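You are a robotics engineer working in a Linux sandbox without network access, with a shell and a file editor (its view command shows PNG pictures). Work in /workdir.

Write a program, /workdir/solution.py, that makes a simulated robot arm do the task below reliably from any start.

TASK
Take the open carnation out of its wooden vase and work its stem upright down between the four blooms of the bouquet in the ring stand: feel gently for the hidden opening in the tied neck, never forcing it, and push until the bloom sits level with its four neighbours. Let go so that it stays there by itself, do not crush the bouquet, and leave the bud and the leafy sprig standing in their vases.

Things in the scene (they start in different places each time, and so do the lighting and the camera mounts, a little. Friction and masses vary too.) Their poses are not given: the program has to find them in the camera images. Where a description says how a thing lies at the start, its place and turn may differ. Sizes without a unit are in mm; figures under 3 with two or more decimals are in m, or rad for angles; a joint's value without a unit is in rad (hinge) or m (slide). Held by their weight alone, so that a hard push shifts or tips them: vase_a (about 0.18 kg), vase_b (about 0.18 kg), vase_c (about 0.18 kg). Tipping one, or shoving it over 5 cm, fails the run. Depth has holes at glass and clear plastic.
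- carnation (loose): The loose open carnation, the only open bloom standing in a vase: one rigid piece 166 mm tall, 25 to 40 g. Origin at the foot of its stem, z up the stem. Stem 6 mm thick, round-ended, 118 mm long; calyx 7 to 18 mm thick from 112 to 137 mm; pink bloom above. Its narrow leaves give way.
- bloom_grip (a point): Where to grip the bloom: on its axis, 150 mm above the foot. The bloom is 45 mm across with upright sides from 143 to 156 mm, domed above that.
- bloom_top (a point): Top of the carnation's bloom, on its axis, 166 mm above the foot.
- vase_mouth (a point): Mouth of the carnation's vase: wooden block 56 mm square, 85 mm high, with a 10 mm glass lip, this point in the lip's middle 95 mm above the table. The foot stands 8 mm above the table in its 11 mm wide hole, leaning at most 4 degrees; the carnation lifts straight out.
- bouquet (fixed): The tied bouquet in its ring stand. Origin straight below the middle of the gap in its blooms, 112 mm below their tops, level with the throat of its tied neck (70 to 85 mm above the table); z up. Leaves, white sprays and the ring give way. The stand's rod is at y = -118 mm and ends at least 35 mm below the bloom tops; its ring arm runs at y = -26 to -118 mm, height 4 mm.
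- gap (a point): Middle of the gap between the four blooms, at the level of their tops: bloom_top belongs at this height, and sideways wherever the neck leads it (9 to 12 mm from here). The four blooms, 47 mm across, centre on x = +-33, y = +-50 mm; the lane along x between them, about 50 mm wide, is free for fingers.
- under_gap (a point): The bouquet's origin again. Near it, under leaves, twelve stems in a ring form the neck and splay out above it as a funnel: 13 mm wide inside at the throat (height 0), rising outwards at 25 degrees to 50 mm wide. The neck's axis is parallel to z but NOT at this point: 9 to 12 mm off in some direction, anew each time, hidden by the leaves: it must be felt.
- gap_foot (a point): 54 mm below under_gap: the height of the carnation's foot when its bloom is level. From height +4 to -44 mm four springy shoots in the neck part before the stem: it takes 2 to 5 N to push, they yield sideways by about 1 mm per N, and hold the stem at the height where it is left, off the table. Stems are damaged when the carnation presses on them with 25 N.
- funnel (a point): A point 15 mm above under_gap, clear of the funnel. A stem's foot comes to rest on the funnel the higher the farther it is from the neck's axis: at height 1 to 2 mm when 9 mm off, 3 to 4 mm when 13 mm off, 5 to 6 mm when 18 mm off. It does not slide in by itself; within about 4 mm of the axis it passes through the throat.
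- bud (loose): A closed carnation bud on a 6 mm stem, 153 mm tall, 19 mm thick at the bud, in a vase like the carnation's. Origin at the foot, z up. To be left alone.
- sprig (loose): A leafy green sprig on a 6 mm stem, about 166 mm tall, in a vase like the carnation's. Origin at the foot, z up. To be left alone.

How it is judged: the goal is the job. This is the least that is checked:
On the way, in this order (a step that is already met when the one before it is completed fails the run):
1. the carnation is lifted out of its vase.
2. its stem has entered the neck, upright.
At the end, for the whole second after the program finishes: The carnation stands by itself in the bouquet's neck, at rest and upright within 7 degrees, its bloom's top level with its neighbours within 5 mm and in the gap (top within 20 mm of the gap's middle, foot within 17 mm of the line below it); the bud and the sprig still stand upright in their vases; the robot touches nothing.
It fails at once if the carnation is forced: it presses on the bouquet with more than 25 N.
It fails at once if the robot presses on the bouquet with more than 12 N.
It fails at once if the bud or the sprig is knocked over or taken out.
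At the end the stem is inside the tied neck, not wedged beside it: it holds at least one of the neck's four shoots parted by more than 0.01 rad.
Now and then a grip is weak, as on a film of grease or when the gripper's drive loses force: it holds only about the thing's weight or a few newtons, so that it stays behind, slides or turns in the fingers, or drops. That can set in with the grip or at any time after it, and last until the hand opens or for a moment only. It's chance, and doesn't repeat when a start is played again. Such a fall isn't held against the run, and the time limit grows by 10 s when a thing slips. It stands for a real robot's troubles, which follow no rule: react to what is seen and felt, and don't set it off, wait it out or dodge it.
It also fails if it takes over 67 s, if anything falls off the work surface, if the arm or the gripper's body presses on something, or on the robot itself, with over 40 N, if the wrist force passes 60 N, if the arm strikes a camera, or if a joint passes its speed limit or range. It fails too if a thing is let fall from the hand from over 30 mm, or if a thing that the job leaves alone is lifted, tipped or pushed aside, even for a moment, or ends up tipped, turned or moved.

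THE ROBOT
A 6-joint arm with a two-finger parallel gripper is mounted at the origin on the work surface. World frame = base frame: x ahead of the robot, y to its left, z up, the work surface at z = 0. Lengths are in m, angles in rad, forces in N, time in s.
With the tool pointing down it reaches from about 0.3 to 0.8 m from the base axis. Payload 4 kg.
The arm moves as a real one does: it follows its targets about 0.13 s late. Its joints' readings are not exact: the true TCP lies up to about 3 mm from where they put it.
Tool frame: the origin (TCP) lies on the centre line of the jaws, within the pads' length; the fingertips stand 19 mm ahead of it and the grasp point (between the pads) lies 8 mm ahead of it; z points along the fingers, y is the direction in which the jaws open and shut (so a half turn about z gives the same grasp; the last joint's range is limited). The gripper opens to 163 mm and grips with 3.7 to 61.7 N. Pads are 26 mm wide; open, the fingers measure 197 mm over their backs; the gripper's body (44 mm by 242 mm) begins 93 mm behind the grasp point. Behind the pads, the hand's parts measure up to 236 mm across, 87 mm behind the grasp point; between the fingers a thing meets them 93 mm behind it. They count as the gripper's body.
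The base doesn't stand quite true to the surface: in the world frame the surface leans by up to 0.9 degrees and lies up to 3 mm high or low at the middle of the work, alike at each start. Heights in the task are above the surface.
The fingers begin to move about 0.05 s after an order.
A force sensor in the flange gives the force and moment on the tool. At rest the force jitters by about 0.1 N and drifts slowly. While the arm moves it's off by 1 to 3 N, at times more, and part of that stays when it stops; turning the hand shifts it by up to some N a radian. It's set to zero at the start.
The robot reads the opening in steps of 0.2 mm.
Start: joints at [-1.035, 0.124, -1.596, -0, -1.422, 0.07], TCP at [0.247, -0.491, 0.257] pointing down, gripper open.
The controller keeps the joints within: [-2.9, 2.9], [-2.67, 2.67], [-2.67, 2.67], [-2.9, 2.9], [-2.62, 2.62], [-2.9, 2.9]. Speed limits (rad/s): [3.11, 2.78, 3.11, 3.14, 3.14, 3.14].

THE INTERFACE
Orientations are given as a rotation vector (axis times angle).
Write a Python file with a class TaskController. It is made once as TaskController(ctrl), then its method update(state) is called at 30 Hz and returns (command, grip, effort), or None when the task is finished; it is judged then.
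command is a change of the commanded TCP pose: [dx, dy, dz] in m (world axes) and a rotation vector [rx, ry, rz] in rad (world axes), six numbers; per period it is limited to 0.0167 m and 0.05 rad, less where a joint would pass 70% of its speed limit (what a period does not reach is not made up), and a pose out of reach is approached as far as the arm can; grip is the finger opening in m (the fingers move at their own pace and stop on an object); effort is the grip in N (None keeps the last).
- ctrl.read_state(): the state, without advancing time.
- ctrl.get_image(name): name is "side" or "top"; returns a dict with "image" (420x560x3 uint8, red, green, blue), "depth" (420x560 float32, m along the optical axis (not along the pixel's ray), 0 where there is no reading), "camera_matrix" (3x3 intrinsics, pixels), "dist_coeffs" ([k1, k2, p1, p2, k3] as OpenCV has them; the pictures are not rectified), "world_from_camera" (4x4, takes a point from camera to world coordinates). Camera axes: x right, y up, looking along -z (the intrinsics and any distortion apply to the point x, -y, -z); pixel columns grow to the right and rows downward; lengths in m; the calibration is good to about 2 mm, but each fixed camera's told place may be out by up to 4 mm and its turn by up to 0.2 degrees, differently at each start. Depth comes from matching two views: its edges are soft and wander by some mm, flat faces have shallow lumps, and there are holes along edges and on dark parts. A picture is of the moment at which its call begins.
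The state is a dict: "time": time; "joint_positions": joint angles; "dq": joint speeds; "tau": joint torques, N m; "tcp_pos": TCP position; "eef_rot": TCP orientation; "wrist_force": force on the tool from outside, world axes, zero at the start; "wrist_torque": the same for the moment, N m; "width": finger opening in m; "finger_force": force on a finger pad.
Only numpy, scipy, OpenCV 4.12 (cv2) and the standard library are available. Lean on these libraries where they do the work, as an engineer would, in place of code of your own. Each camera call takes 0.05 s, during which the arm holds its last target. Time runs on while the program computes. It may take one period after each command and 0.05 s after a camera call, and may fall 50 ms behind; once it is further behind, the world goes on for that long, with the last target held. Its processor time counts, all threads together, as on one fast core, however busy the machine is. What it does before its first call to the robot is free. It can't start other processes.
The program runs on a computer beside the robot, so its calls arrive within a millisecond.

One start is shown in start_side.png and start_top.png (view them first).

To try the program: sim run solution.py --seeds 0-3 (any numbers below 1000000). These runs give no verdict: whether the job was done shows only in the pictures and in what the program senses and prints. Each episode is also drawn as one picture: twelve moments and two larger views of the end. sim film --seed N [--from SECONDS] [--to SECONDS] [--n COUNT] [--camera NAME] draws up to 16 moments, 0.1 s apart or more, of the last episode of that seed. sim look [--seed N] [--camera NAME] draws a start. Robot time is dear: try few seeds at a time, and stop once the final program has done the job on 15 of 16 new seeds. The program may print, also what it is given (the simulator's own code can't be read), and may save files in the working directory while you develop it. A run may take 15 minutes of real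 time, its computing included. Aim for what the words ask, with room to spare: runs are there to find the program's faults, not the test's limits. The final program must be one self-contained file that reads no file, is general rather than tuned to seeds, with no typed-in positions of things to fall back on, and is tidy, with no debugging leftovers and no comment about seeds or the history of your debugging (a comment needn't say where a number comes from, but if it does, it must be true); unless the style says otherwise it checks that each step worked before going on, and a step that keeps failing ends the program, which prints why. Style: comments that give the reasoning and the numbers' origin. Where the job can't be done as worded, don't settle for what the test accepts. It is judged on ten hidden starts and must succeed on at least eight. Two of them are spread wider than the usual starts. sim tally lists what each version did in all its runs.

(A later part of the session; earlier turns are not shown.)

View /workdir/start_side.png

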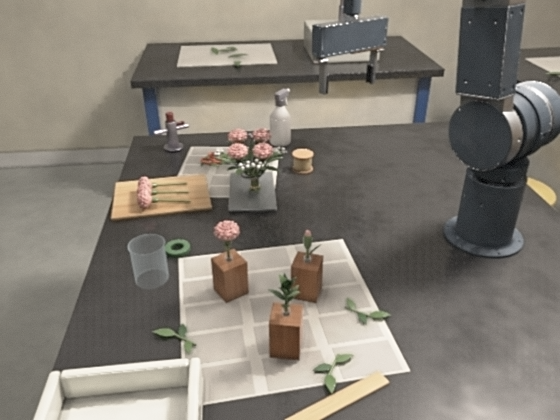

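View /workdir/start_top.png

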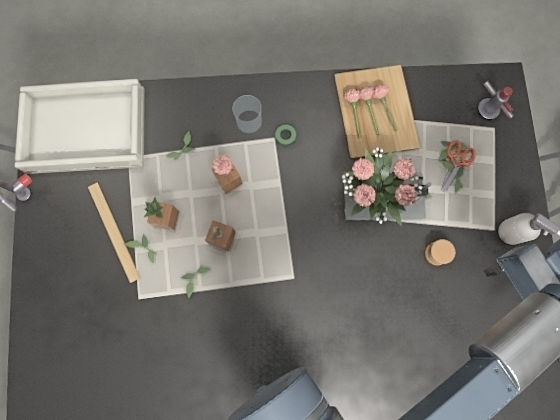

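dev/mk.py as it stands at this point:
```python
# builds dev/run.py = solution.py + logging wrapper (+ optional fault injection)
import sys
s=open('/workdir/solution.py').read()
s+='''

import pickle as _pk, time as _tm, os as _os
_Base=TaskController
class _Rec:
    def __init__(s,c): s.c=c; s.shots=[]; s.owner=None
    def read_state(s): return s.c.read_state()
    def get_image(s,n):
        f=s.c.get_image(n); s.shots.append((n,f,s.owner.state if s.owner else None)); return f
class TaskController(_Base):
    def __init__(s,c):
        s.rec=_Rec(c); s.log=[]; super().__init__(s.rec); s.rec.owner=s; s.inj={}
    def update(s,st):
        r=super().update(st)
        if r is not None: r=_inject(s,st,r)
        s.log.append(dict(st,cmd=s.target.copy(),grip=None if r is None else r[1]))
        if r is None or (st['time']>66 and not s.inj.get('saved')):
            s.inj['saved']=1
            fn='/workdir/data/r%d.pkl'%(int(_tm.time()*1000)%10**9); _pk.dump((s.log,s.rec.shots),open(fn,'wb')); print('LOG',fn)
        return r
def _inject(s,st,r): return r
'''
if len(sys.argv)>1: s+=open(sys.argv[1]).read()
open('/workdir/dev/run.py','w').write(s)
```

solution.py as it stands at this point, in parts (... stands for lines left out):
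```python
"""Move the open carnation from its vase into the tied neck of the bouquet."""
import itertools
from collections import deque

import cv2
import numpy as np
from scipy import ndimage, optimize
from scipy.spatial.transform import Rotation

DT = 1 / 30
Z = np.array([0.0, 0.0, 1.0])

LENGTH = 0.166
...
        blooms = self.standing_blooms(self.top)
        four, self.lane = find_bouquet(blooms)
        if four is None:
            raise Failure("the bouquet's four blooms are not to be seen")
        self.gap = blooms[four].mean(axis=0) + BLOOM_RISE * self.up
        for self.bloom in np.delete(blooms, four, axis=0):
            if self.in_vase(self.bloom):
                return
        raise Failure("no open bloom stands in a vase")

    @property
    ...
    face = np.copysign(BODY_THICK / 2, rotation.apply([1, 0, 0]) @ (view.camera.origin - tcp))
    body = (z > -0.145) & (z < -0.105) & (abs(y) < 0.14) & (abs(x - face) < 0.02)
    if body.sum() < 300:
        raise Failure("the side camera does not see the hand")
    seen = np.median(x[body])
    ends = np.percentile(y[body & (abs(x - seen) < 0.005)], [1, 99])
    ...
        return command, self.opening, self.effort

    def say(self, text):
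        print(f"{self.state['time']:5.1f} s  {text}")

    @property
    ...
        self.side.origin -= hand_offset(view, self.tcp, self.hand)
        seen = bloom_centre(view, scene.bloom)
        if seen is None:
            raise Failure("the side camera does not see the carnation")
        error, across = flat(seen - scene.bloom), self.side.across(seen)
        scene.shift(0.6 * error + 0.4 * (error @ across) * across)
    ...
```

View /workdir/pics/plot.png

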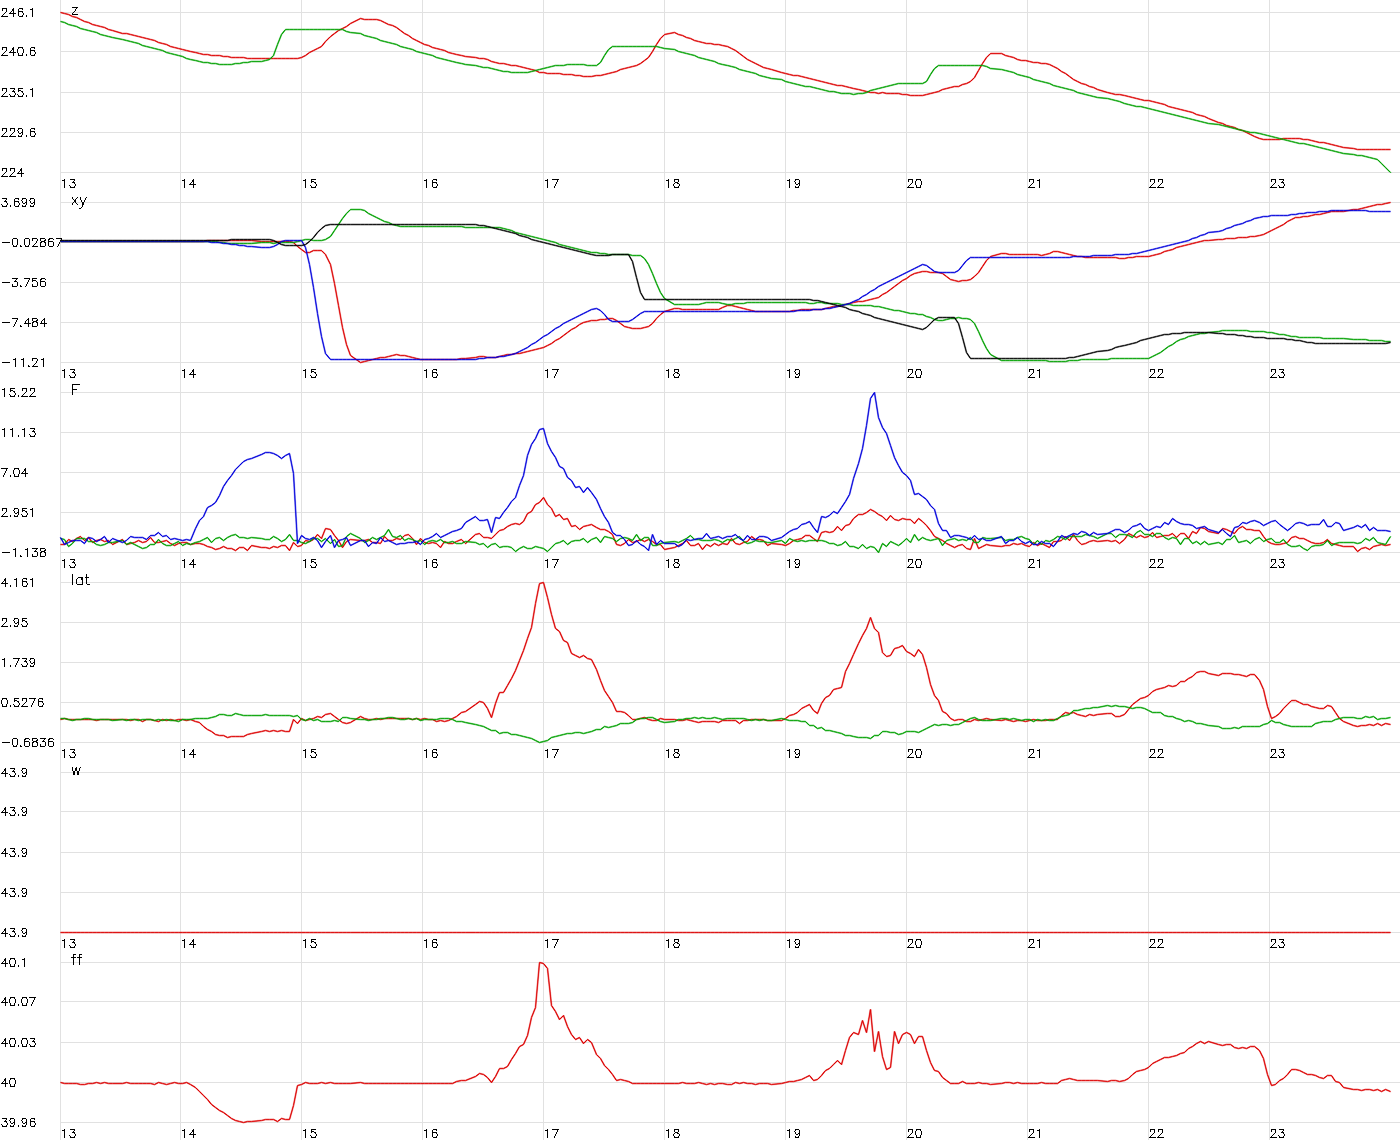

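```bash
cd /workdir; cp solution.py dev/v1.py; cat > solution.py <<'E'
"""Move the open carnation from its vase into the tied neck of the bouquet.

1. Find the blooms from above, and tie both cameras to the arm by looking at the hand.
2. Grip the bloom, lift it out, and measure how the stem hangs in the fingers.
3. Feel for the neck: touch the funnel lightly, step to where the touches say its lowest point is.
4. Push to the level of the neighbours, yielding sideways to the neck, and let go.
5. Look again. Wherever the carnation then is (too high or low in the neck, left in its vase,
   dropped on the table), it is gripped anew and the job goes on from there.

Units are m, rad, N and s. "Bloom" as a point is the task's bloom_grip, the middle of a bloom.
"""
import itertools
from collections import deque

import cv2
import numpy as np
from scipy import ndimage
from scipy.spatial.transform import Rotation

DT = 1 / 30
X, Y, Z = np.eye(3)

# Carnation, vase and bouquet, from the task's description.
LENGTH = 0.166                  # foot to top
BLOOM_AT = 0.150                # foot to bloom_grip
BLOOM_RADIUS = 0.0225
BLOOM_HALF_HEIGHT = 0.014       # the bloom spans 137 to 166 mm
FOOT_IN_VASE = 0.008
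VASE_SIDE, VASE_HEIGHT = 0.056, 0.085
NEIGHBOURS = np.array([33 + 50j, -33 + 50j, -33 - 50j, 33 - 50j]) / 1000    # as x + iy
THROAT_DEPTH = 0.112            # below the blooms' tops
FOOT_LEVEL = THROAT_DEPTH - LENGTH

# Further heights of the foot, measured from the throat like FOOT_LEVEL.
FOOT_CLEAR = 0.020              # "funnel" is clear at 15 mm; 5 mm more for the cameras' error
FOOT_ENTERED = -0.010           # deeper than the funnel can be, that error included
FOOT_HELD = -0.028              # two thirds of the shoots hold it; the fingers are still above the lane

# The hand, from the task's description.
GRASP_AHEAD, TIPS_AHEAD, BODY_BEHIND = 0.008, 0.019, 0.085      # from the TCP
PAD_WIDTH, FINGER_THICK = 0.026, 0.017
BODY_THICK, BODY_WIDE = 0.044, 0.242
OPEN = 0.070                    # 12 mm to spare on each side of the bloom
EFFORT = 40.0                   # two flat pads resist the long stem's turning only by friction

# The arm, fitted to its own joint and TCP readings (to about 1 mm).
SHOULDER_HEIGHT, SHOULDER_ASIDE, UPPER_ARM, FOREARM, WRIST_TO_TCP = 0.299, -0.0386, 0.362, 0.510, 0.325
SENSOR_BEHIND = 0.23            # from the TCP; the ratio of moment to force in test touches


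class Failure(Exception):
    """The job cannot go on."""


class Slip(Exception):
    """The carnation is not held as it should be: let go, look for it and grip it again."""


# ---------------------------------------------------------------- geometry

def unit(v):
    return v / np.linalg.norm(v)


def flat(v):
    return v * [1, 1, 0]


def limited(v, size):
    return v * min(1.0, size / max(np.linalg.norm(v), 1e-12))


def turn(a, b):
    """The shortest rotation that takes direction a to direction b."""
    return Rotation.align_vectors([b], [a])[0]


def hand_rotation(fingers, jaws):
    """The hand with its fingers along one direction and its jaws as near as can be along another."""
    jaws = unit(jaws - (jaws @ fingers) * fingers)
    return Rotation.from_matrix(np.column_stack([np.cross(jaws, fingers), jaws, fingers]))


def joints_for(tcp, rotation):
    """The joint angles for a pose, elbow up. Out of reach they give a straight or folded elbow."""
    wrist = tcp - rotation.apply(WRIST_TO_TCP * Z)
    out = np.sqrt(max(wrist[0] ** 2 + wrist[1] ** 2 - SHOULDER_ASIDE ** 2, 1e-6))
    rise = wrist[2] - SHOULDER_HEIGHT
    base = np.arctan2(wrist[1], wrist[0]) - np.arctan2(SHOULDER_ASIDE, out)
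    cosine = (out ** 2 + rise ** 2 - UPPER_ARM ** 2 - FOREARM ** 2) / (2 * UPPER_ARM * FOREARM)
    elbow = np.arccos(np.clip(cosine, -1, 1))
    shoulder = np.arctan2(out, rise) - np.angle(UPPER_ARM + FOREARM * np.exp(1j * elbow))
    forearm = Rotation.from_euler("ZY", [base, shoulder + elbow])
    roll, bend, twist = (forearm.inv() * rotation * Rotation.from_rotvec(np.pi * Z)).as_euler("ZYZ")
    return np.array([base, shoulder, -elbow, roll, -bend, twist])


def rotation_at(q):
    return Rotation.from_euler("ZY", [q[0], q[1] - q[2]]) * Rotation.from_euler("ZYZ", [q[3], -q[4], q[5] + np.pi])


def reachable(tcp, rotation):
    """Inside the joints' ranges, and away from a straight elbow or wrist, where joints must race."""
    q = joints_for(tcp, rotation)
    return np.all((q > [-2.0, -1.0, -2.5, -1.8, -2.5, -2.7]) & (q < [2.0, 1.8, -0.35, 1.8, -0.35, 2.7]))


def hand_clearance(obstacles, tcp, rotation, way_out):
    """How near the open hand comes to a cloud of points, at a pose and on the way to it."""
    finger_reach = OPEN / 2 + FINGER_THICK
    boxes = [((PAD_WIDTH / 2, finger_reach), -BODY_BEHIND, TIPS_AHEAD),
             ((BODY_THICK / 2, BODY_WIDE / 2), -0.17, -BODY_BEHIND),
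             ((0.07, 0.07), -0.40, -0.17)]      # the wrist, generously
    local = rotation.inv().apply(obstacles - tcp)
    nearest = np.ones(len(local))
    for back in np.arange(0, 0.2, 0.025):
        moved = local - back * rotation.inv().apply(way_out)
        for half, start, end in boxes:
            outside = abs(moved - (start + end) / 2 * Z) - [*half, (end - start) / 2]
            nearest = np.minimum(nearest, outside.max(axis=1))
    # A few stray depth readings along edges are no obstacle.
    return np.sort(nearest)[4] if len(nearest) > 4 else 1.0


# ---------------------------------------------------------------- seeing

class Camera:
    """A fixed camera. Its pose and white balance are corrected as they become known."""

    def __init__(self, ctrl, name):
        self.ctrl, self.name = ctrl, name
        shot = ctrl.get_image(name)
        self.matrix, self.dist = shot["camera_matrix"], shot["dist_coeffs"]
        self.origin = shot["world_from_camera"][:3, 3].copy()
        self.axes = shot["world_from_camera"][:3, :3] * [1, -1, -1]     # as OpenCV has them
        rows, cols = shot["depth"].shape
        pixels = np.dstack(np.meshgrid(np.arange(cols), np.arange(rows))).astype(np.float32)
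        xy = cv2.undistortPoints(pixels.reshape(-1, 1, 2), self.matrix, self.dist)
        self.rays = np.dstack([xy.reshape(rows, cols, 2), np.ones((rows, cols), np.float32)])
        self.white = np.ones(3, np.float32)

    def look(self, frames=1):
        return View(self, [self.ctrl.get_image(self.name) for _ in range(frames)])

    def project(self, points):
        local = (np.reshape(points, (-1, 3)) - self.origin) @ self.axes
        pixels = cv2.projectPoints(local, np.zeros(3), np.zeros(3), self.matrix, self.dist)[0]
        return pixels.reshape(*np.shape(points)[:-1], 2)

    def window(self, centre, radius):
        """The part of the picture that holds a ball."""
        col, row = self.project(centre)
        half = radius * self.matrix[0, 0] / np.linalg.norm(centre - self.origin)
        return np.s_[max(int(row - half), 0):max(int(row + half) + 2, 1),
                     max(int(col - half), 0):max(int(col + half) + 2, 1)]

    def sight(self, point):
        """The level direction in which the camera looks at a point."""
        return unit(flat(point - self.origin))


class View:
    """The mean of a few pictures: a single one has about 3 mm of depth noise."""

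    def __init__(self, camera, shots):
        self.camera = camera
        self.rgb = np.mean([s["image"] for s in shots], axis=0, dtype=np.float32)
        depths = np.array([s["depth"] for s in shots])
        count = (depths > 0).sum(axis=0, dtype=np.float32)
        self.valid = count > len(shots) / 2
        self.depth = np.where(self.valid, depths.sum(axis=0) / np.maximum(count, 1), np.nan)

    def rays(self, window=np.s_[:, :]):
        return self.camera.rays[window] @ self.camera.axes.T

    def points(self, window=np.s_[:, :]):
        return self.camera.origin + self.rays(window) * self.depth[window][..., None]

    def channels(self, window):
        return np.moveaxis(self.rgb[window] / self.camera.white, -1, 0)

    def pink(self, window=np.s_[:, :]):
        """In sample pictures petals had r - g at 5 to 11% of the sum; wood had g - b over half of r - g."""
        r, g, b = self.channels(window)
        return (r - g > np.maximum(0.035 * (r + g + b), 14)) & (g - b < 0.38 * (r - g))

    def green(self, window=np.s_[:, :]):
        """Above zero for stems and leaves, about zero for grey and yellow, below it for petals and wood."""
        r, g, b = self.channels(window)
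        return (g - 0.7 * r - 0.3 * b) / (r + g + b + 30)

    def stem_evidence(self, before):
        """Where a stem has come into view, 0 to 3.

        A stem is too thin for a depth reading, and its colour is faint in dim light, so three signs
        are added up: the colour has changed, it has become greener, and the depth has a new hole.
        """
        change = np.linalg.norm(self.rgb - before.rgb, axis=-1) / ((self.rgb + before.rgb).mean(axis=-1) + 40)
        greener = self.green() - before.green()
        signs = np.clip(change / 0.3, 0, 1) + np.clip(greener / 0.035, 0, 1) + (before.valid & ~self.valid)
        return cv2.GaussianBlur(signs.astype(np.float32), (0, 0), 1.0)


def fit_table(view):
    """A point on the work surface, its normal, and its colour, which is taken for grey."""
    sparse = np.s_[::3, ::3]
    points, rgb = view.points(sparse), view.rgb[sparse]
    reach = np.hypot(points[..., 0], points[..., 1])
    on = (abs(points[..., 2]) < 0.025) & (points[..., 0] > 0.2) & (reach > 0.3) & (reach < 0.8)
    points, rgb = points[on], rgb[on]
    design = np.column_stack([points[:, :2], np.ones(len(points))])
    keep = np.ones(len(points), bool)
    for tolerance in (0.01, 0.006, 0.004, 0.004):
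        plane = np.linalg.lstsq(design[keep], points[keep, 2], rcond=None)[0]
        keep = abs(design @ plane - points[:, 2]) < tolerance
    white = np.median(rgb / (rgb.mean(axis=1, keepdims=True) + 1e-3), axis=0)
    return points[keep].mean(axis=0), unit(np.r_[-plane[:2], 1]), white


def bloom_centre(view, guess, others=(), axis=Z):
    """The bloom near a guess, or None: its direction from its outline, its distance from the depth."""
    camera, centre = view.camera, guess
    for _ in range(3):
        window = camera.window(centre, 1.6 * BLOOM_RADIUS)
        rays = view.rays(window)
        rays /= np.linalg.norm(rays, axis=-1, keepdims=True)
        points = view.points(window)
        distance = np.linalg.norm(points - centre, axis=-1)
        aside, *asides = (np.linalg.norm(np.cross(rays, c - camera.origin), axis=-1) for c in (centre, *others))
        # Where blooms touch, each pixel goes to the nearer one.
        own = aside < np.min([np.full_like(aside, 1.25 * BLOOM_RADIUS), *asides], axis=0)
        # Depth fills in washed-out highlights; colour fills in the rim, where depth has holes.
        solid = (distance < 1.2 * BLOOM_RADIUS) & (view.green(window) < -0.005)
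        rim = view.pink(window) & ~(distance > 2 * BLOOM_RADIUS)
        middle = solid & own & (aside < 0.55 * BLOOM_RADIUS)
        if middle.sum() < 10:
            return None
        ray = unit(rays[ndimage.binary_fill_holes((solid | rim) & own)].mean(axis=0))
        # The centre lies behind the seen surface as in an ellipsoid; the middle patch curves back by 8%.
        steep = (ray @ axis) ** 2
        behind = 0.92 * (steep / BLOOM_HALF_HEIGHT ** 2 + (1 - steep) / BLOOM_RADIUS ** 2) ** -0.5
        centre = camera.origin + ray * (np.mean((points[middle] - camera.origin) @ ray) + behind)
    return centre


def find_blooms(view, mask, others=()):
    """The blooms in a mask of pink pixels, the largest first."""
    thickness = ndimage.distance_transform_edt(ndimage.binary_closing(mask))
    # A bloom is some 20 pixels across, the bud's pink tip 5.
    peaks = (thickness >= 4) & (thickness == ndimage.maximum_filter(thickness, 15)) & view.valid
    guesses = []
    for surface in view.points(peaks)[np.argsort(-thickness[peaks])]:
        guess = surface + BLOOM_HALF_HEIGHT * unit(surface - view.camera.origin)
        if all(np.linalg.norm(guess - g) > 1.3 * BLOOM_RADIUS for g in guesses):
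            guesses.append(guess)
    blooms = [bloom_centre(view, g, [o for o in (*guesses, *others) if o is not g]) for g in guesses]
    return np.array([b for b in blooms if b is not None]).reshape(-1, 3)


def find_bouquet(blooms):
    """Which four blooms form the bouquet's rectangle (within 6 mm), and the direction of its lane."""
    best = (0.006, None, None)
    for four in map(list, itertools.permutations(range(len(blooms)), 4)):
        spread = (blooms[four] - blooms[four].mean(axis=0)) @ [1, 1j, 0]
        spin = np.exp(1j * np.angle(np.vdot(NEIGHBOURS, spread)))
        misfit = abs(spread - spin * NEIGHBOURS).mean()
        if misfit < best[0]:
            best = (misfit, four, np.array([spin.real, spin.imag, 0]))
    return best[1:]


def stem_scores(camera, evidence, blooms, axes):
    """For each candidate carnation, how far its stem stands out from strips 11 mm to either side."""
    line = blooms[:, None] - np.linspace(0.04, BLOOM_AT - 0.01, 16)[:, None] * axes[:, None]
    aside = np.cross(axes, blooms - camera.origin)[:, None]
    aside *= 0.011 / np.linalg.norm(aside, axis=-1, keepdims=True)
    cols, rows = np.moveaxis(camera.project(np.array([line - aside, line, line + aside])), -1, 0)
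    left, middle, right = ndimage.map_coordinates(evidence, [rows, cols], order=1)
    return (middle - (left + right) / 2).mean(axis=1)


def grid_search(score, centre, span, counts):
    """The best pair of numbers and its score, on a grid that is made finer twice."""
    centre, span = np.array(centre), np.array(span)
    for _ in range(3):
        first, second = (c + s * np.linspace(-1, 1, n) for c, s, n in zip(centre, span, counts))
        grid = np.reshape(np.meshgrid(first, second), (2, -1))
        scores = score(*grid)
        centre, span, counts = grid[:, scores.argmax()], 3 * span / (np.array(counts) - 1), (9, 9)
    return centre, scores.max()


def hand_offset(view, tcp, rotation):
    """How far, on the level, a camera that faces the gripper's body sees it from where the arm has it."""
    window = view.camera.window(tcp - rotation.apply(0.125 * Z), 0.17)
    x, y, z = rotation.inv().apply(view.points(window)[view.valid[window]] - tcp).T
    face = np.copysign(BODY_THICK / 2, rotation.apply(X) @ (view.camera.origin - tcp))
    # A band across the body's flat face, well inside its upper and lower edges.
    band = (z > -0.145) & (z < -0.105) & (abs(y) < BODY_WIDE / 2 + 0.02) & (abs(x - face) < 0.02)
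    if band.sum() < 300:
        raise Failure("the side camera does not see the hand")
    seen = np.median(x[band])
    ends = np.percentile(y[band & (abs(x - seen) < 0.005)], [1, 99])
    return flat(rotation.apply([seen - face, ends.mean(), 0]))


class Scene:
    """The table, the bouquet and the carnation's place in its vase, as seen before anything moved."""

    def __init__(self, top, side):
        self.top, self.side = top.look(4), side.look(2)
        fits = [fit_table(self.top), fit_table(self.side)]
        # The side camera is nearer and sees the table at a slant, so its depth error tells less on heights.
        self.table = fits[1][0]
        self.up = unit(fits[0][1] + fits[1][1])
        self.upright = turn(Z, self.up)
        for camera, (point, normal, white) in zip((top, side), fits):
            tilt = turn(normal, self.up)        # make both cameras agree on the table
            camera.origin = point + tilt.apply(camera.origin - point) - self.height(point) * Z
            camera.axes = tilt.as_matrix() @ camera.axes
            camera.white = white

        # Standing blooms are 137 to 197 mm up; the spare ones on the cutting board lie far lower.
        height = self.height(self.top.points())
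        blooms = find_blooms(self.top, self.top.pink() & (height > 0.13) & (height < 0.23))
        four, self.lane = find_bouquet(blooms)
        if four is None:
            raise Failure("the bouquet's four blooms are not to be seen")
        self.neighbours = blooms[four]
        loose = [bloom for bloom in np.delete(blooms, four, axis=0) if self.stands_in_vase(bloom)]
        if not loose:
            raise Failure("no open bloom stands in a vase")
        self.bloom = loose[0]

    @property
    def middle(self):
        """The middle of the four blooms: the carnation's bloom belongs at this height."""
        return self.neighbours.mean(axis=0)

    @property
    def throat(self):
        """The task's under_gap."""
        return self.middle + (LENGTH - BLOOM_AT - THROAT_DEPTH) * self.up

    def height(self, points):
        return (points - self.table) @ self.up

    def at_height(self, point, height):
        return point + (height - self.height(point)) * self.up

    def stands_in_vase(self, bloom):
        """At the right height, with wood (about 200 pixels of it show) where the vase's top would be."""
        block = self.at_height(bloom, VASE_HEIGHT)
        window = self.top.camera.window(block, VASE_SIDE)
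        near = np.linalg.norm(self.top.points(window) - block, axis=-1) < 0.75 * VASE_SIDE
        wood = np.count_nonzero(near & (self.top.green(window) < -0.03))
        return wood > 50 and abs(self.height(bloom) - FOOT_IN_VASE - BLOOM_AT) < 0.012

    def shift(self, offset):
        """Correct the top camera's place, and with it all that it has seen."""
        self.top.camera.origin += offset
        self.neighbours += offset
        self.bloom += offset

    def find_carnation(self, top, side):
        """The carnation's bloom in new views: the one that is not among the other pink things."""
        for view, before in ((top, self.top), (side, self.side)):
            known = ndimage.binary_dilation(before.pink()) & ~(before.depth - view.depth > 0.015)
            known[view.camera.window(self.bloom, 1.4 * BLOOM_RADIUS)] = False
            on_table = abs(self.height(view.points()) - 0.13) < 0.135
            blooms = find_blooms(view, view.pink() & on_table & ~known, self.neighbours)
            if len(blooms):
                return blooms[0], view
        raise Failure("the carnation is nowhere to be seen")

    def fallen_pose(self, bloom, seen_in, top, side):
        """The bloom and the axis (foot to bloom) of a carnation that lies or leans anyhow."""
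        evidence = [(v.camera, v.stem_evidence(before)) for v, before in ((top, self.top), (side, self.side))]

        def axes(heading, slope):
            # The foot cannot be under the table.
            slope = np.minimum(slope, np.arcsin(min((self.height(bloom) - 0.003) / BLOOM_AT, 1)))
            return np.stack([np.cos(slope) * np.cos(heading), np.cos(slope) * np.sin(heading), np.sin(slope)], -1)

        def score(heading, slope):
            blooms = np.tile(bloom, (len(heading), 1))
            return sum(stem_scores(camera, signs, blooms, axes(heading, slope)) for camera, signs in evidence)

        best, contrast = grid_search(score, (0, 0.3), (np.pi, 1.1), (91, 12))
        if contrast < 0.3:
            raise Failure("the fallen carnation's stem is not to be seen")
        better = bloom_centre(seen_in, bloom, self.neighbours, axes(*best))
        bloom = bloom if better is None else better
        bloom = self.at_height(bloom, max(self.height(bloom), BLOOM_RADIUS))
        return bloom, axes(*grid_search(score, best, (0.1, 0.3), (9, 9))[0])

    def obstacles(self, top, bloom, axis):
        """Points on the things around the carnation, less the bouquet's leaves, which give way."""
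        window = top.camera.window(bloom, 0.3)
        points = top.points(window)
        height = self.height(points)
        own = (np.linalg.norm(np.cross(points - bloom, axis), axis=-1) < 1.4 * BLOOM_RADIUS) \
            & ((points - bloom) @ axis < BLOOM_RADIUS)
        leaves = (np.linalg.norm(flat(points - self.middle), axis=-1) < 0.12) & (top.green(window) > 0.01)
        # Nothing on the table is over 230 mm tall: what is higher is the arm.
        return points[(height > 0.012) & (height < 0.23) & ~own & ~leaves][::2]


# ---------------------------------------------------------------- feeling

def likeliest_neck(touches):
    """Where the neck's axis most likely is, from under_gap, given (foot, lean of the force) at each touch.

    The cost is minus twice the log-likelihood of each spot on a half-millimetre grid.
    """
    steps = np.arange(-0.018, 0.0181, 0.0005)
    spots = np.reshape(np.meshgrid(steps, steps), (2, -1)).T
    cost = ((np.linalg.norm(spots, axis=1) - 0.0105) / 0.003) ** 2      # 9 to 12 mm off, seen to 3 mm
    misfits = []
    for foot, lean in touches:
        towards = spots - foot[:2]
        distance = np.linalg.norm(towards, axis=1) + 1e-9
        # The task's figures for the funnel: 1.5 mm high at 9 mm off, and 4 mm more in the next 9.
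        misfits.append(foot[2] - (0.0015 + 0.45 * (distance - 0.009)))
        cost += 20 * (distance < 0.004)         # there it would have passed
        # The slope pushes the foot towards the axis, by up to tan 25 degrees = 0.47 of the load.
        # A small lean says little: in a groove between two stems it may point anywhere.
        trust = np.clip(np.linalg.norm(lean) / 0.3, 0, 1)
        cost -= 12 * trust * (towards @ limited(lean[:2] / 0.3, 1)) / distance
    # The throat's height is seen to 2.5 mm, alike for all touches; the ribs add 1 mm to each.
    shared = np.sum(misfits, axis=0) / (len(touches) + (0.001 / 0.0025) ** 2)
    cost += (((misfits - shared) / 0.001) ** 2).sum(axis=0) + (shared / 0.0025) ** 2
    return np.r_[spots[cost.argmin()], 0]


# ---------------------------------------------------------------- acting

class TaskController:
    """The job is written as generators, which yield the next target pose once per period."""

    def __init__(self, ctrl):
        self.ctrl = ctrl
        self.state = ctrl.read_state()
        self.target, self.rotation = self.tcp.copy(), self.hand
        self.home = (self.target, self.rotation)        # from here the arm hides nothing from the cameras
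        self.opening, self.effort = OPEN, EFFORT
        self.holding = False
        self.bloom_in_hand, self.axis_in_hand = GRASP_AHEAD * Z, -Z
        self.wrenches, self.zero = deque(maxlen=9), np.zeros(6)
        self.neck = None                                # from under_gap, once it has been felt
        self.top = self.side = self.scene = None
        self.steps = self.job()

    def update(self, state):
        self.state = state
        self.wrenches.append(np.r_[state["wrist_force"], state["wrist_torque"]])
        try:
            target, rotation = next(self.steps)
        except StopIteration:
            return None
        except Failure as reason:
            self.say(f"giving up: {reason}")
            return None
        command = np.r_[target - self.target, (rotation * self.rotation.inv()).as_rotvec()]
        self.target, self.rotation = target, rotation
        return command, self.opening, self.effort

    def say(self, text):
        print(f"{self.state['time']:5.1f} s  {text}")

    # ------------------------------------------------------------ the job

    def job(self):
        self.top, self.side = Camera(self.ctrl, "top"), Camera(self.ctrl, "side")
        self.scene = scene = Scene(self.top, self.side)
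        yield from self.line_up()
        top, bloom, axis, in_neck = scene.top, scene.bloom, scene.up, False
        tolerance = 0.0025          # half of what is allowed; the top camera measures the level to about 1 mm
        for _ in range(6):
            try:
                if in_neck:
                    yield from self.grip_in_neck(bloom, axis)
                else:
                    yield from self.pick(top, bloom, axis)
                    yield from self.insert()
                yield from self.push_home()
            except Slip as slip:
                self.say(slip)
            yield from self.let_go()
            top, bloom, axis, in_neck = self.locate()
            if in_neck:
                level = (bloom - scene.middle) @ scene.up
                aside = np.linalg.norm(bloom - scene.middle - level * scene.up)
                self.say(f"the bloom stands {level * 1e3:+.1f} mm from level, {aside * 1e3:.0f} mm from the middle")
                # Another go takes up to 12 of the 67 s: with no time for it, what is there must do.
                if (abs(level) < tolerance and aside < 0.017) or self.state["time"] > 54 and abs(level) < 0.005:
                    self.say("done")
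                    return
                tolerance = 0.0035
        raise Failure("the carnation is not in place after six grips")

    def line_up(self):
        """Hover over the carnation, broadside to the side camera, and correct both cameras' places."""
        scene = self.scene
        above = scene.bloom + 0.05 * scene.up
        across = np.cross(Z, self.side.sight(above))
        rotation = self.easiest(above, [hand_rotation(-scene.up, sign * across) for sign in (1, -1)])
        yield from self.move(scene.at_height(above, self.travel_height), rotation)
        yield from self.move(above, settle=0.3)
        view = self.side.look(2)
        self.side.origin -= hand_offset(view, self.tcp, self.hand)
        seen = bloom_centre(view, scene.bloom)
        if seen is None:
            raise Failure("the side camera does not see the carnation")
        # Across its line of sight the side camera is now good to a pixel; along it, only a little
        # better than the top one.
        error = flat(seen - scene.bloom)
        scene.shift(0.6 * error + 0.4 * (error @ across) * across)

    def locate(self):
        """Look for the loose carnation: the top view, its bloom, its axis, and whether the neck holds it."""
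        scene = self.scene
        top, side = self.top.look(5), self.side.look(2)
        bloom, seen_in = scene.find_carnation(top, side)
        if np.linalg.norm(bloom - scene.bloom) < 0.015:
            return top, bloom, scene.up, False
        if self.neck is not None:
            stem = bloom - scene.throat - scene.upright.apply(self.neck)
            # Leaning less than 20 degrees, with the foot under the throat, it can only be in the neck.
            if unit(stem) @ scene.up > 0.94 and 0.08 < np.linalg.norm(stem) < BLOOM_AT + FOOT_ENTERED:
                return top, bloom, unit(stem), True
        self.say("the carnation has fallen")
        return top, *scene.fallen_pose(bloom, seen_in, top, side), False

    # ------------------------------------------------------------ gripping

    def choose_grip(self, top, bloom, axis, way_out):
        """The hand's pose for gripping the bloom: as nearly along the stem as reach and room allow."""
        scene = self.scene
        obstacles = scene.obstacles(top, bloom, axis)
        standing = axis @ scene.up > 0.98
        # Standing, close the jaws in the direction that is best seen; else keep them level.
        level_jaws = unit(np.cross(axis, self.side.sight(bloom) if standing else Z))
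        options = []
        for spin, bend in itertools.product((0, -0.4, 0.4, -0.8, 0.8, -1.2, 1.2, 1.6), (0, 0.3, 0.6, 0.75, 0.9)):
            jaws = Rotation.from_rotvec(spin * axis).apply(level_jaws)
            fingers = min((Rotation.from_rotvec(s * bend * jaws).apply(-axis) for s in (1, -1)), key=lambda f: f[2])
            # Off the stem's line, grip 3 mm high: the pads' corners then come lower than their tips.
            tcp = bloom - GRASP_AHEAD * fingers + 0.003 * (bend > 0) * scene.up
            rotations = [hand_rotation(fingers, sign * jaws) for sign in (1, -1)]
            corners = tcp + rotations[0].apply(
                [[x * PAD_WIDTH / 2, y * (OPEN / 2 + FINGER_THICK), TIPS_AHEAD] for x in (1, -1) for y in (1, -1)])
            high = scene.at_height(tcp, self.travel_height)
            rotations = [r for r in rotations if reachable(tcp, r) and reachable(high, r)]
            # The fingers point at least 35 degrees down, which keeps the hand's body off the table.
            if rotations and fingers[2] < -0.57 and scene.height(corners).min() > 0.004:
                options.append((abs(spin) + 2 * bend, tcp, self.easiest(high, rotations)))
        options.sort(key=lambda option: option[0])
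        # The first grip with good room all round, else the first with any.
        for room in (0.012, 0.005, 0.0):
            for _, tcp, rotation in options:
                if hand_clearance(obstacles, tcp, rotation, way_out) > room:
                    return tcp, rotation
        raise Failure("there is no room to grip the carnation")

    def grip(self, tcp, rotation, bloom, axis, way_out):
        """Come down over the bloom and close on it."""
        near = tcp + 0.04 * way_out
        if np.linalg.norm(flat(near - self.target)) > 0.02:
            yield from self.move(self.scene.at_height(near, self.travel_height), rotation)
        yield from self.move(near, rotation, speed=0.3)
        yield from self.move(tcp, speed=0.08, settle=0.3)
        self.tare()
        # Close softly first, so that a bloom off centre is nudged over and its vase is not.
        self.effort = 8.0
        yield from self.close()
        yield from self.wait(0.15)
        self.effort, self.holding = EFFORT, True
        yield from self.wait(0.15)
        # The jaws bring the carnation into their mid-plane.
        self.bloom_in_hand = rotation.inv().apply(bloom - tcp) * [1, 0, 1]
        self.axis_in_hand = unit(rotation.inv().apply(axis) * [1, 0, 1])

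    def close(self):
        self.opening = 0.02
        for _ in range(15):
            yield from self.wait(DT)
            if self.state["finger_force"] > 2:
                return

    def pick(self, top, bloom, axis):
        """Take the carnation from its vase, or from where it fell, up to the carrying height."""
        scene = self.scene
        standing = axis @ scene.up > 0.7
        way_out = axis if standing else scene.up
        tcp, rotation = self.choose_grip(top, bloom, axis, way_out)
        yield from self.grip(tcp, rotation, bloom, axis, way_out)
        # Try the grip with a short lift, while a slip still does no harm.
        trial = 0.02
        yield from self.move(tcp + trial * way_out, speed=0.08, settle=0.2)
        sag = np.clip(-np.nan_to_num(self.bloom_rise()), 0, trial) if standing else 0.0
        if sag > 0.007 or self.state["finger_force"] < EFFORT / 2:
            yield from self.move(tcp + (sag + 0.003) * way_out, speed=0.08, settle=0.15)
            raise Slip("the grip is weak")
        # Straight out until the foot is past the vase's lip (87 mm), then up.
        yield from self.move(tcp + 0.10 * way_out, speed=0.25)
        high = scene.at_height(self.target, self.carry_height)
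        for _ in range(10):
            if not reachable(high, rotation):
                high = high + 0.01 * unit(flat(high)) * np.sign(0.5 - np.linalg.norm(flat(high)))
        yield from self.move(high, speed=0.3)

    def grip_in_neck(self, bloom, axis):
        """Grip the carnation where it stands in the bouquet, fingers in the lane."""
        scene = self.scene
        # The lane leaves the fingers 13 mm to each side: keep them within 7 mm of its middle,
        # as far as the bloom then still sits within 6 mm of the pads' middle.
        across = np.cross(scene.up, scene.lane)
        off = (bloom - scene.middle) @ across
        tcp = bloom + GRASP_AHEAD * axis + np.clip(np.clip(off, -0.007, 0.007) - off, -0.006, 0.006) * across
        rotation = self.easiest(tcp, [hand_rotation(-axis, sign * scene.lane) for sign in (1, -1)])
        yield from self.grip(tcp, rotation, bloom, axis, axis)

    def renew_grip(self, periods):
        """Open and close at once. The foot rests on the bouquet, and a stem this long takes some
        0.3 s to start toppling, so the bloom is still between the pads."""
        self.opening = 0.06
        yield from self.wait(periods * DT)
        self.opening = 0.02
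        yield from self.wait(0.4)

    def let_go(self):
        """Open, rise straight out from between the blooms, and clear the cameras' view."""
        self.holding, self.opening = False, 0.06
        yield from self.wait(0.35)
        if self.scene.height(self.target) < self.travel_height:
            yield from self.move(self.scene.at_height(self.target, self.travel_height), speed=0.25)
        self.opening = OPEN
        yield from self.move(*self.home, settle=0.2)

    # ------------------------------------------------------------ the carnation in the hand

    def stem_upright(self, jaws):
        """The hand's two rotations that have the stem upright and the jaws along a line."""
        bend = turn(self.axis_in_hand, -Z)
        return [hand_rotation(-self.scene.up, sign * jaws) * bend for sign in (1, -1)]

    def viewing_pose(self):
        """A pose on the way to the bouquet, over bare table, with the jaws towards the side camera."""
        scene = self.scene
        coloured = abs(scene.side.green()) > 0.025
        points = scene.top.points(np.s_[::3, ::3])
        things = points[abs(scene.height(points) - 0.13) < 0.09]

        def cost(place):
            detour = np.linalg.norm(flat(place - self.target)) + np.linalg.norm(flat(place - scene.middle))
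            clutter = coloured[self.side.window(place - 0.1 * Z, 0.06)].mean()
            room = np.linalg.norm(flat(things - place), axis=1).min()
            return detour + 2 * clutter + 4 * max(BLOOM_AT - room, 0)

        places = [scene.at_height(np.array([r * np.cos(a), r * np.sin(a), 0.4]), self.carry_height)
                  for r in np.arange(0.38, 0.66, 0.04) for a in np.arange(-0.5, 0.51, 0.1)]
        for place in sorted(places, key=cost):
            rotations = [r for r in self.stem_upright(self.side.sight(place)) if reachable(place, r)]
            if rotations:
                return place, self.easiest(place, rotations)
        raise Failure("the carnation cannot be held upright")

    def measure_stem(self):
        """Find how the stem hangs. The flat pads hold it in their mid-plane, but within that plane
        it may be off centre and lean, and each degree moves the foot by 2.6 mm."""
        yield from self.move(*self.viewing_pose(), settle=0.3)
        evidence = self.side.look(2).stem_evidence(self.scene.side)
        bloom, axis = self.bloom_in_hand, self.axis_in_hand
        aside = np.cross(axis, Y)

        def pose(shift, lean):
            return (bloom + np.multiply.outer(shift, aside),
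                    np.multiply.outer(np.cos(lean), axis) + np.multiply.outer(np.sin(lean), aside))

        def score(shift, lean):
            blooms, axes = pose(shift, lean)
            return stem_scores(self.side, evidence, self.tcp + self.hand.apply(blooms), self.hand.apply(axes))

        best, contrast = grid_search(score, (0, 0), (0.015, 0.6), (7, 41))
        if contrast < 0.4:
            raise Failure("the stem is not to be seen in the hand")
        self.bloom_in_hand, self.axis_in_hand = pose(*best)

    def bloom_rise(self):
        """How much higher than expected the side camera sees the held bloom; NaN if it does not see it."""
        expected = self.tcp + self.hand.apply(self.bloom_in_hand)
        view = self.side.look()
        for rise in (0, 0.015, -0.015):
            seen = bloom_centre(view, expected + rise * Z, self.scene.neighbours)
            if seen is not None:
                # The direction is surer than the depth: follow the ray to where the hand is.
                ray, sight = seen - self.side.origin, self.side.sight(expected)
                seen = self.side.origin + ray * ((expected - self.side.origin) @ sight) / (ray @ sight)
                return (seen - expected) @ self.scene.up
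        return np.nan

    def measure_seat(self):
        """Find how far up or down the pads the bloom sits: a weak moment lets it slide."""
        rises = [r for r in (self.bloom_rise(), self.bloom_rise()) if np.isfinite(r)]
        if rises:
            self.bloom_in_hand = self.bloom_in_hand + np.mean(rises) * self.axis_in_hand

    # ------------------------------------------------------------ into the neck

    def insert(self):
        """Bring the stem into the neck, upright."""
        scene = self.scene
        for attempt in range(3):
            yield from self.measure_stem()
            above = scene.at_height(scene.middle, self.carry_height)
            # A slanting hand leans away from the side camera if it can, so as not to hide the bloom.
            rotations = [r for r in self.stem_upright(scene.lane) if reachable(above, r)]
            open_to_view = [r for r in rotations if r.apply(Z) @ self.side.sight(above) < 0.3]
            rotation = self.easiest(above, open_to_view or rotations)
            yield from self.move(above - flat(rotation.apply(self.foot_in_hand)), rotation, settle=0.2)
            self.measure_seat()
            if (yield from self.find_neck()):
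                return
            self.say("the bloom slides in the fingers: gripping it anew")
            yield from self.renew_grip(2 + attempt)
            self.measure_seat()
            yield from self.move(scene.at_height(self.target, self.carry_height), speed=0.15)
        raise Failure("the bloom keeps sliding in the fingers")

    def find_neck(self):
        """Touch the funnel until the foot passes the throat. False if the bloom slides instead."""
        spot = np.zeros(3) if self.neck is None else self.neck
        yield from self.place_foot(spot + FOOT_CLEAR * Z, speed=0.15, settle=0.45)
        self.tare()
        touches = []
        while len(touches) < 9:
            # 4 N is more than the shoots resist at their mouth; should they be stiff, later touches press
            # harder, up to 8 N, a third of what damages stems.
            outcome = yield from self.press(FOOT_ENTERED, 0.005, 4 + 0.5 * len(touches), watch=True)
            if outcome == "slid":
                return False
            foot = self.foot
            if outcome == "arrived":
                if np.linalg.norm(flat(foot)) < 0.019:      # 12 mm, and 7 for the cameras and the throat's play
                    self.neck = flat(foot)
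                    self.say(f"the stem is in the neck after {len(touches)} touches")
                    return True
                yield from self.place_foot(flat(foot) + FOOT_CLEAR * Z, speed=0.03, settle=0.2)
                yield from self.place_foot(FOOT_CLEAR * Z)
                raise Failure("the stem went down beside the neck")
            yield from self.wait(0.2)       # the sideways force takes this long to build up
            pull, push = self.force_on_foot()
            foot = self.foot
            touches.append((foot, pull / max(push, 3.0)))
            spot = likeliest_neck(touches)
            # Lift by enough to clear the slope even if the step leads uphill.
            height = foot[2] + 0.002 + 0.4 * np.linalg.norm(flat(spot - foot))
            yield from self.place_foot(flat(foot) + height * Z, settle=0.2)
            yield from self.place_foot(spot + height * Z, settle=0.1)
        raise Failure("the neck's opening cannot be felt")

    def push_home(self):
        """Push the stem down until the bloom is level, or, with an awkward grip, until the neck holds it."""
        scene = self.scene
        # A slanting hand, or one that reaches far past the bloom, would meet the neighbours.
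        awkward = self.axis_in_hand @ -Z < np.cos(0.15) or self.bloom_in_hand[2] < GRASP_AHEAD - 0.008
        goal = FOOT_HELD if awkward else FOOT_LEVEL

        # With the neck 12 mm off, the fingers and the bloom clear the neighbours by under 2 mm.
        # Leaning inwards by a quarter of the offset (1.5 degrees at most) adds 3 mm to that.
        axis = self.rotation.apply(self.axis_in_hand)
        pivot = self.target + self.rotation.apply(self.foot_in_hand) + max(-0.02 - self.foot[2], 0) * axis
        swing = turn(axis, unit(scene.up - 0.25 * limited(self.neck, 0.012) / (BLOOM_AT + FOOT_LEVEL + 0.02)))
        yield from self.move(pivot + swing.apply(self.target - pivot), swing * self.rotation, speed=0.05)

        if self.foot[2] < goal:
            yield from self.move(self.target + (goal - self.foot[2]) * scene.up, speed=0.01)
        # Slower once the fingers are between the blooms. 8 N is above the shoots' 5 and below the 12 N
        # that the fingers may press with.
        for height, speed in ((max(goal, FOOT_HELD), 0.015), (goal, 0.010)):
            if (yield from self.press(height, speed, 8.0)) == "stopped":
                self.say("something resists the push")
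                yield from self.move(self.target + 0.002 * scene.up)
                break
        yield from self.wait(0.3)

    def press(self, goal, speed, limit, watch=False):
        """Lower the foot to a height above the throat, yielding sideways to whatever it meets.

        Returns "arrived", "stopped" as soon as it is resisted with the limit, or, if the side camera
        is to watch, "slid" when the bloom moves up the fingers instead of the foot going down.
        """
        up, jaws = self.scene.up, self.rotation.apply(Y)
        # Below this the sideways force is noise; with a slanting hand, 1 N of error in the push adds to it.
        lever = self.rotation.apply(self.foot_in_hand + SENSOR_BEHIND * Z)
        noise = 0.08 + np.linalg.norm(flat(lever)) / abs(lever[2])
        looked = 0.008
        while True:
            height = self.foot[2]
            left = height + (self.target - self.tcp) @ up - goal
            if left < 1e-4:
                return "arrived"
            pull, push = self.force_on_foot()
            if push > limit:
                return "stopped"
            if watch and height < looked - 0.003:
                looked = height
                # A reading is good to about 2 mm; two in a row over 6 mm are a slide.
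                if self.bloom_rise() > 0.006 and self.bloom_rise() > 0.006:
                    return "slid"
            # The grip is stiff along the jaws (about 1 N/mm at the foot) and soft across them (0.2 N/mm):
            # 3 and 10 mm/s per N follow the pull in half a second, slowly enough for the arm's lag.
            pull = pull - limited(pull, noise)
            sideways = limited(0.010 * pull - 0.007 * (pull @ jaws) * jaws, 0.006)
            # Quicker while still high over the funnel, slower as the force builds up.
            down = min(max(speed, height - 0.005) * np.clip(1 - 0.7 * push / limit, 0, 1), left / DT)
            yield from self.step(self.target + (sideways - down * up) * DT, self.rotation)

    def place_foot(self, place, **how):
        """Move the foot to a place measured from under_gap."""
        foot = self.scene.throat + self.scene.upright.apply(place)
        yield from self.move(foot - self.rotation.apply(self.foot_in_hand), **how)

    def tare(self):
        self.zero = np.mean(self.wrenches, axis=0)

    def force_on_foot(self):
        """The sideways pull and the upward push. The pull comes from the moment, which over this
        lever is some ten times less noisy than the force reading."""
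        wrench = np.mean(list(self.wrenches)[-2:], axis=0) - self.zero
        lever = self.hand.apply(self.foot_in_hand + SENSOR_BEHIND * Z)
        push = wrench[2]
        return np.array([wrench[4] + lever[0] * push, lever[1] * push - wrench[3], 0]) / lever[2], push

    # ------------------------------------------------------------ where things are

    @property
    def tcp(self):
        return self.state["tcp_pos"]

    @property
    def hand(self):
        return Rotation.from_rotvec(self.state["eef_rot"])

    @property
    def foot_in_hand(self):
        return self.bloom_in_hand - BLOOM_AT * self.axis_in_hand

    @property
    def foot(self):
        """The held carnation's foot, measured from under_gap."""
        return self.scene.upright.inv().apply(self.tcp + self.hand.apply(self.foot_in_hand) - self.scene.throat)

    @property
    def travel_height(self):
        """Of the TCP: the fingertips pass 15 mm over a carnation that stands on the funnel."""
        return self.scene.height(self.scene.throat) + LENGTH + TIPS_AHEAD + 0.015

    @property
    def carry_height(self):
        """Of the TCP: the held carnation's foot passes 25 mm over the bouquet, the tallest of the flowers."""
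        return self.scene.height(self.scene.throat) + THROAT_DEPTH + 0.025 + BLOOM_AT + GRASP_AHEAD

    # ------------------------------------------------------------ moving

    def easiest(self, tcp, rotations):
        """Of the rotations that can be reached at a place, the one that turns the wrist least."""
        now = joints_for(self.target, self.rotation)
        rotations = [r for r in rotations if reachable(tcp, r)]
        if not rotations:
            raise Failure("the place is out of reach")
        return min(rotations, key=lambda r: abs(joints_for(tcp, r) - now)[3:].sum())

    def step(self, target, rotation):
        yield target, rotation
        if self.holding and self.state["width"] < 1.6 * BLOOM_RADIUS:
            raise Slip("the bloom is no longer between the fingers")

    def wait(self, seconds):
        for _ in range(round(seconds / DT)):
            yield from self.step(self.target, self.rotation)

    def move(self, target, rotation=None, speed=0.45, settle=0.0):
        """Move in a straight line. The hand turns as if the joints moved evenly, so none passes its range."""
        start, start_rotation = self.target, self.rotation
        q0, q1 = joints_for(start, start_rotation), joints_for(target, rotation or start_rotation)

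        def pose(u):
            return start + u * (target - start), start_rotation if rotation is None else rotation_at(q0 + u * (q1 - q0))

        # What a period does not reach is lost, so stay under the controller's limits of 1.5 rad/s for the
        # hand and 1.9 rad/s for a joint. The smooth step peaks at 1.5 times its mean speed; the last term
        # keeps its acceleration under 1.5 m/s2.
        poses = [pose(u) for u in np.linspace(0, 1, 9)]
        turning = 8 * max((b[1] * a[1].inv()).magnitude() for a, b in zip(poses, poses[1:]))
        joint_travel = 8 * abs(np.diff([joints_for(*p) for p in poses], axis=0)).max()
        distance = np.linalg.norm(target - start)
        seconds = max(1.5 * max(distance / speed, turning / 1.4, joint_travel / 1.8), 2 * np.sqrt(distance))
        for u in np.linspace(0, 1, int(seconds / DT) + 2)[1:]:
            yield from self.step(*pose(u * u * (3 - 2 * u)))
        yield from self.wait(settle)
E
sed -i 's/joints_for(target, rotation or start_rotation)/joints_for(target, start_rotation if rotation is None else rotation)/' solution.py
cat > dev/dbg.py <<'E'
_m=TaskController.measure_stem
def _ms(s):
    yield from _m(s); s.say('  stem: place %s bloom %s lean %.1f contrast %.2f'%(s.tcp.round(2),(s.bloom_in_hand*1e3).round(1),np.degrees(np.arctan2(s.axis_in_hand[0],-s.axis_in_hand[2])),_last[0]))
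TaskController.measure_stem=_ms
_last=[0]; _g=grid_search
def grid_search(*a):
    r=_g(*a); _last[0]=r[1]; return r
_r=TaskController.bloom_rise; _rs=[]
def _br(s):
    r=_r(s); _rs.append('%.0f'%(r*1e3)); return r
TaskController.bloom_rise=_br
_l=likeliest_neck
def likeliest_neck(t):
    r=_l(t); print('           touch',(t[-1][0]*1e3).round(1),t[-1][1][:2].round(2),'->',r[:2]*1e3); return r
_lg=TaskController.let_go
def _let(s):
    s.say('  let go: foot %s rises %s'%((s.foot*1e3).round(1),' '.join(_rs))); _rs.clear(); yield from _lg(s)
TaskController.let_go=_let
_lo=TaskController.locate
def _loc(s):
    r=_lo(s); s.say('  located %s rel %s axis %s c=%.2f'%(r[1].round(3),((r[1]-s.scene.middle)*1e3).round(1),r[2].round(2),_last[0])); return r
TaskController.locate=_loc
_cg=TaskController.choose_grip
def _ch(s,top,b,a,w):
    t,r=_cg(s,top,b,a,w); s.say('  grip %s fingers %s jaws %s clear %.3f'%(t.round(3),r.apply(Z).round(2),r.apply(Y).round(2),hand_clearance(s.scene.obstacles(top,b,a),t,r,w))); return t,r
TaskController.choose_grip=_ch
E
python3 - <<'E'
import sys; sys.path[:0]=['dev','.']
import solution as S, pickle, numpy as np
from scipy.spatial.transform import Rotation as Rot
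log,_=pickle.load(open('data/r217328731.pkl','rb'))
print(max(abs(S.joints_for(l['tcp_pos'],Rot.from_rotvec(l['eef_rot']))-l['joint_positions']).max() for l in log[::10]), max((S.rotation_at(l['joint_positions'])*Rot.from_rotvec(l['eef_rot']).inv()).magnitude() for l in log[::10]))
E
python3 dev/mk.py dev/dbg.py; sim run dev/run.py --seeds 6,8,11,12
```

```text
0.003921142487582907 9.321210279804601e-16
seed 6: ran (30.43 s, 0.05 s of it while the program computed)
  peaks (forces smoothed over 0.04 s; joint_speed as a share of its limit): {'wrist_N': 8.09, 'joint_speed': 0.45}
  printed:
      4.1 s    grip [0.538 0.19  0.166] fingers [ 0.01  0.01 -1.  ] jaws [ 1.   -0.09  0.  ] clear 0.054
      9.8 s    stem: place [0.42 0.04 0.37] bloom [ 0. -0.  8.] lean 1.1 contrast 1.68
               touch [ 1.1 -0.5  1.2] [ 0.18 -0.08] -> [ 9.5 -4. ]
     21.6 s  the stem is in the neck after 1 touches
     26.1 s    let go: foot [  7.9  -8.4 -53.8] rises -2 1 1 -4 -3 -1 -2 -2 -1 -0
     28.7 s    located [ 0.554 -0.202  0.172] rel [ 2.4 -6.6 -1.3] axis [-0.07 -0.01  1.  ] c=1.68
     28.7 s  the bloom stands -1.3 mm from level, 7 mm from the middle
     28.7 s  done
    LOG /workdir/data/r217930692.pkl
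seed 8: ran (29.82 s)
  peaks (forces smoothed over 0.04 s; joint_speed as a share of its limit): {'wrist_N': 8.31, 'joint_speed': 0.36}
  printed:
      4.1 s    grip [0.584 0.149 0.172] fingers [ 0.    0.01 -1.  ] jaws [ 1.   -0.05  0.  ] clear 0.063
      9.7 s    stem: place [0.66 0.   0.38] bloom [1.2 0.  8. ] lean 0.4 contrast 1.59
               touch [ 1.2 -4.   0. ] [0.18 0.06] -> [ 9.5 -2.5]
     21.0 s  the stem is in the neck after 1 touches
     25.6 s    let go: foot [  9.8  -3.5 -53.8] rises -3 -1 -0 0 2 1 1 2 2 -1
     28.2 s    located [ 0.49  -0.148  0.177] rel [ 4.2 -3.8  1.4] axis [-0.06 -0.02  1.  ] c=1.59
     28.2 s  the bloom stands +1.4 mm from level, 6 mm from the middle
     28.2 s  done
    LOG /workdir/data/r217931843.pkl
seed 11: ran (38.92 s)
  peaks (forces smoothed over 0.04 s; joint_speed as a share of its limit): {'wrist_N': 3.43, 'joint_speed': 0.39}
  printed:
      4.1 s    grip [0.58  0.108 0.17 ] fingers [ 0.    0.01 -1.  ] jaws [ 1.   -0.03  0.  ] clear 0.066
      7.0 s  the grip is weak
      7.0 s    let go: foot [149.5 170.8 -59.7] rises -1
     11.0 s    located [0.583 0.104 0.162] rel [153.9 167.2  -7.7] axis [-0.   -0.01  1.  ] c=0.00
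     11.0 s    grip [0.583 0.104 0.17 ] fingers [ 0.    0.01 -1.  ] jaws [ 1.   -0.03  0.  ] clear 0.061
     20.1 s    stem: place [ 0.65 -0.13  0.37] bloom [ 1.2 -0.   8. ] lean -0.9 contrast 1.34
     29.2 s  the stem is in the neck after 0 touches
     33.7 s    let go: foot [ -4.7  -6.6 -53.8] rises -2 1 1 2 3 2 0 1
     37.3 s    located [ 0.423 -0.071  0.17 ] rel [-6.2 -8.1  1.2] axis [-0.02 -0.04  1.  ] c=1.34
     37.3 s  the bloom stands +1.3 mm from level, 10 mm from the middle
     37.3 s  done
    LOG /workdir/data/r217961116.pkl
seed 12: ran (32.97 s)
  peaks (forces smoothed over 0.04 s; joint_speed as a share of its limit): {'wrist_N': 5.89, 'joint_speed': 0.49}
  printed:
      4.2 s    grip [0.643 0.183 0.169] fingers [ 0.    0.01 -1.  ] jaws [1.   0.06 0.01] clear 0.057
      9.9 s    stem: place [0.66 0.07 0.38] bloom [-0.  0.  8.] lean 0.4 contrast 1.90
               touch [0.7 1.6 1.4] [-0.13  0.07] -> [-8.   6.5]
               touch [-7.6  4.1 -1.1] [ 0.3  -0.29] -> [-6.50000000e+00  1.73472348e-14]
     23.1 s  the stem is in the neck after 2 touches
     27.6 s    let go: foot [ -8.4  -5.4 -53.8] rises -1 1 0 0 0 -1 -0 -1 0 -0 -0
     31.3 s    located [ 0.531 -0.042  0.181] rel [-7.1 -5.   1.7] axis [ 0.   -0.03  1.  ] c=1.90
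     31.3 s  the bloom stands +1.8 mm from level, 9 mm from the middle
     31.3 s  done
    LOG /workdir/data/r217942787.pkl
seed 6 drawn, picture: /workdir/pics/film_22_6.png
seed 8 drawn, picture: /workdir/pics/film_22_8.png
seed 11 drawn, picture: /workdir/pics/film_22_11.png
seed 12 drawn, picture: /workdir/pics/film_22_12.png
4 run
```

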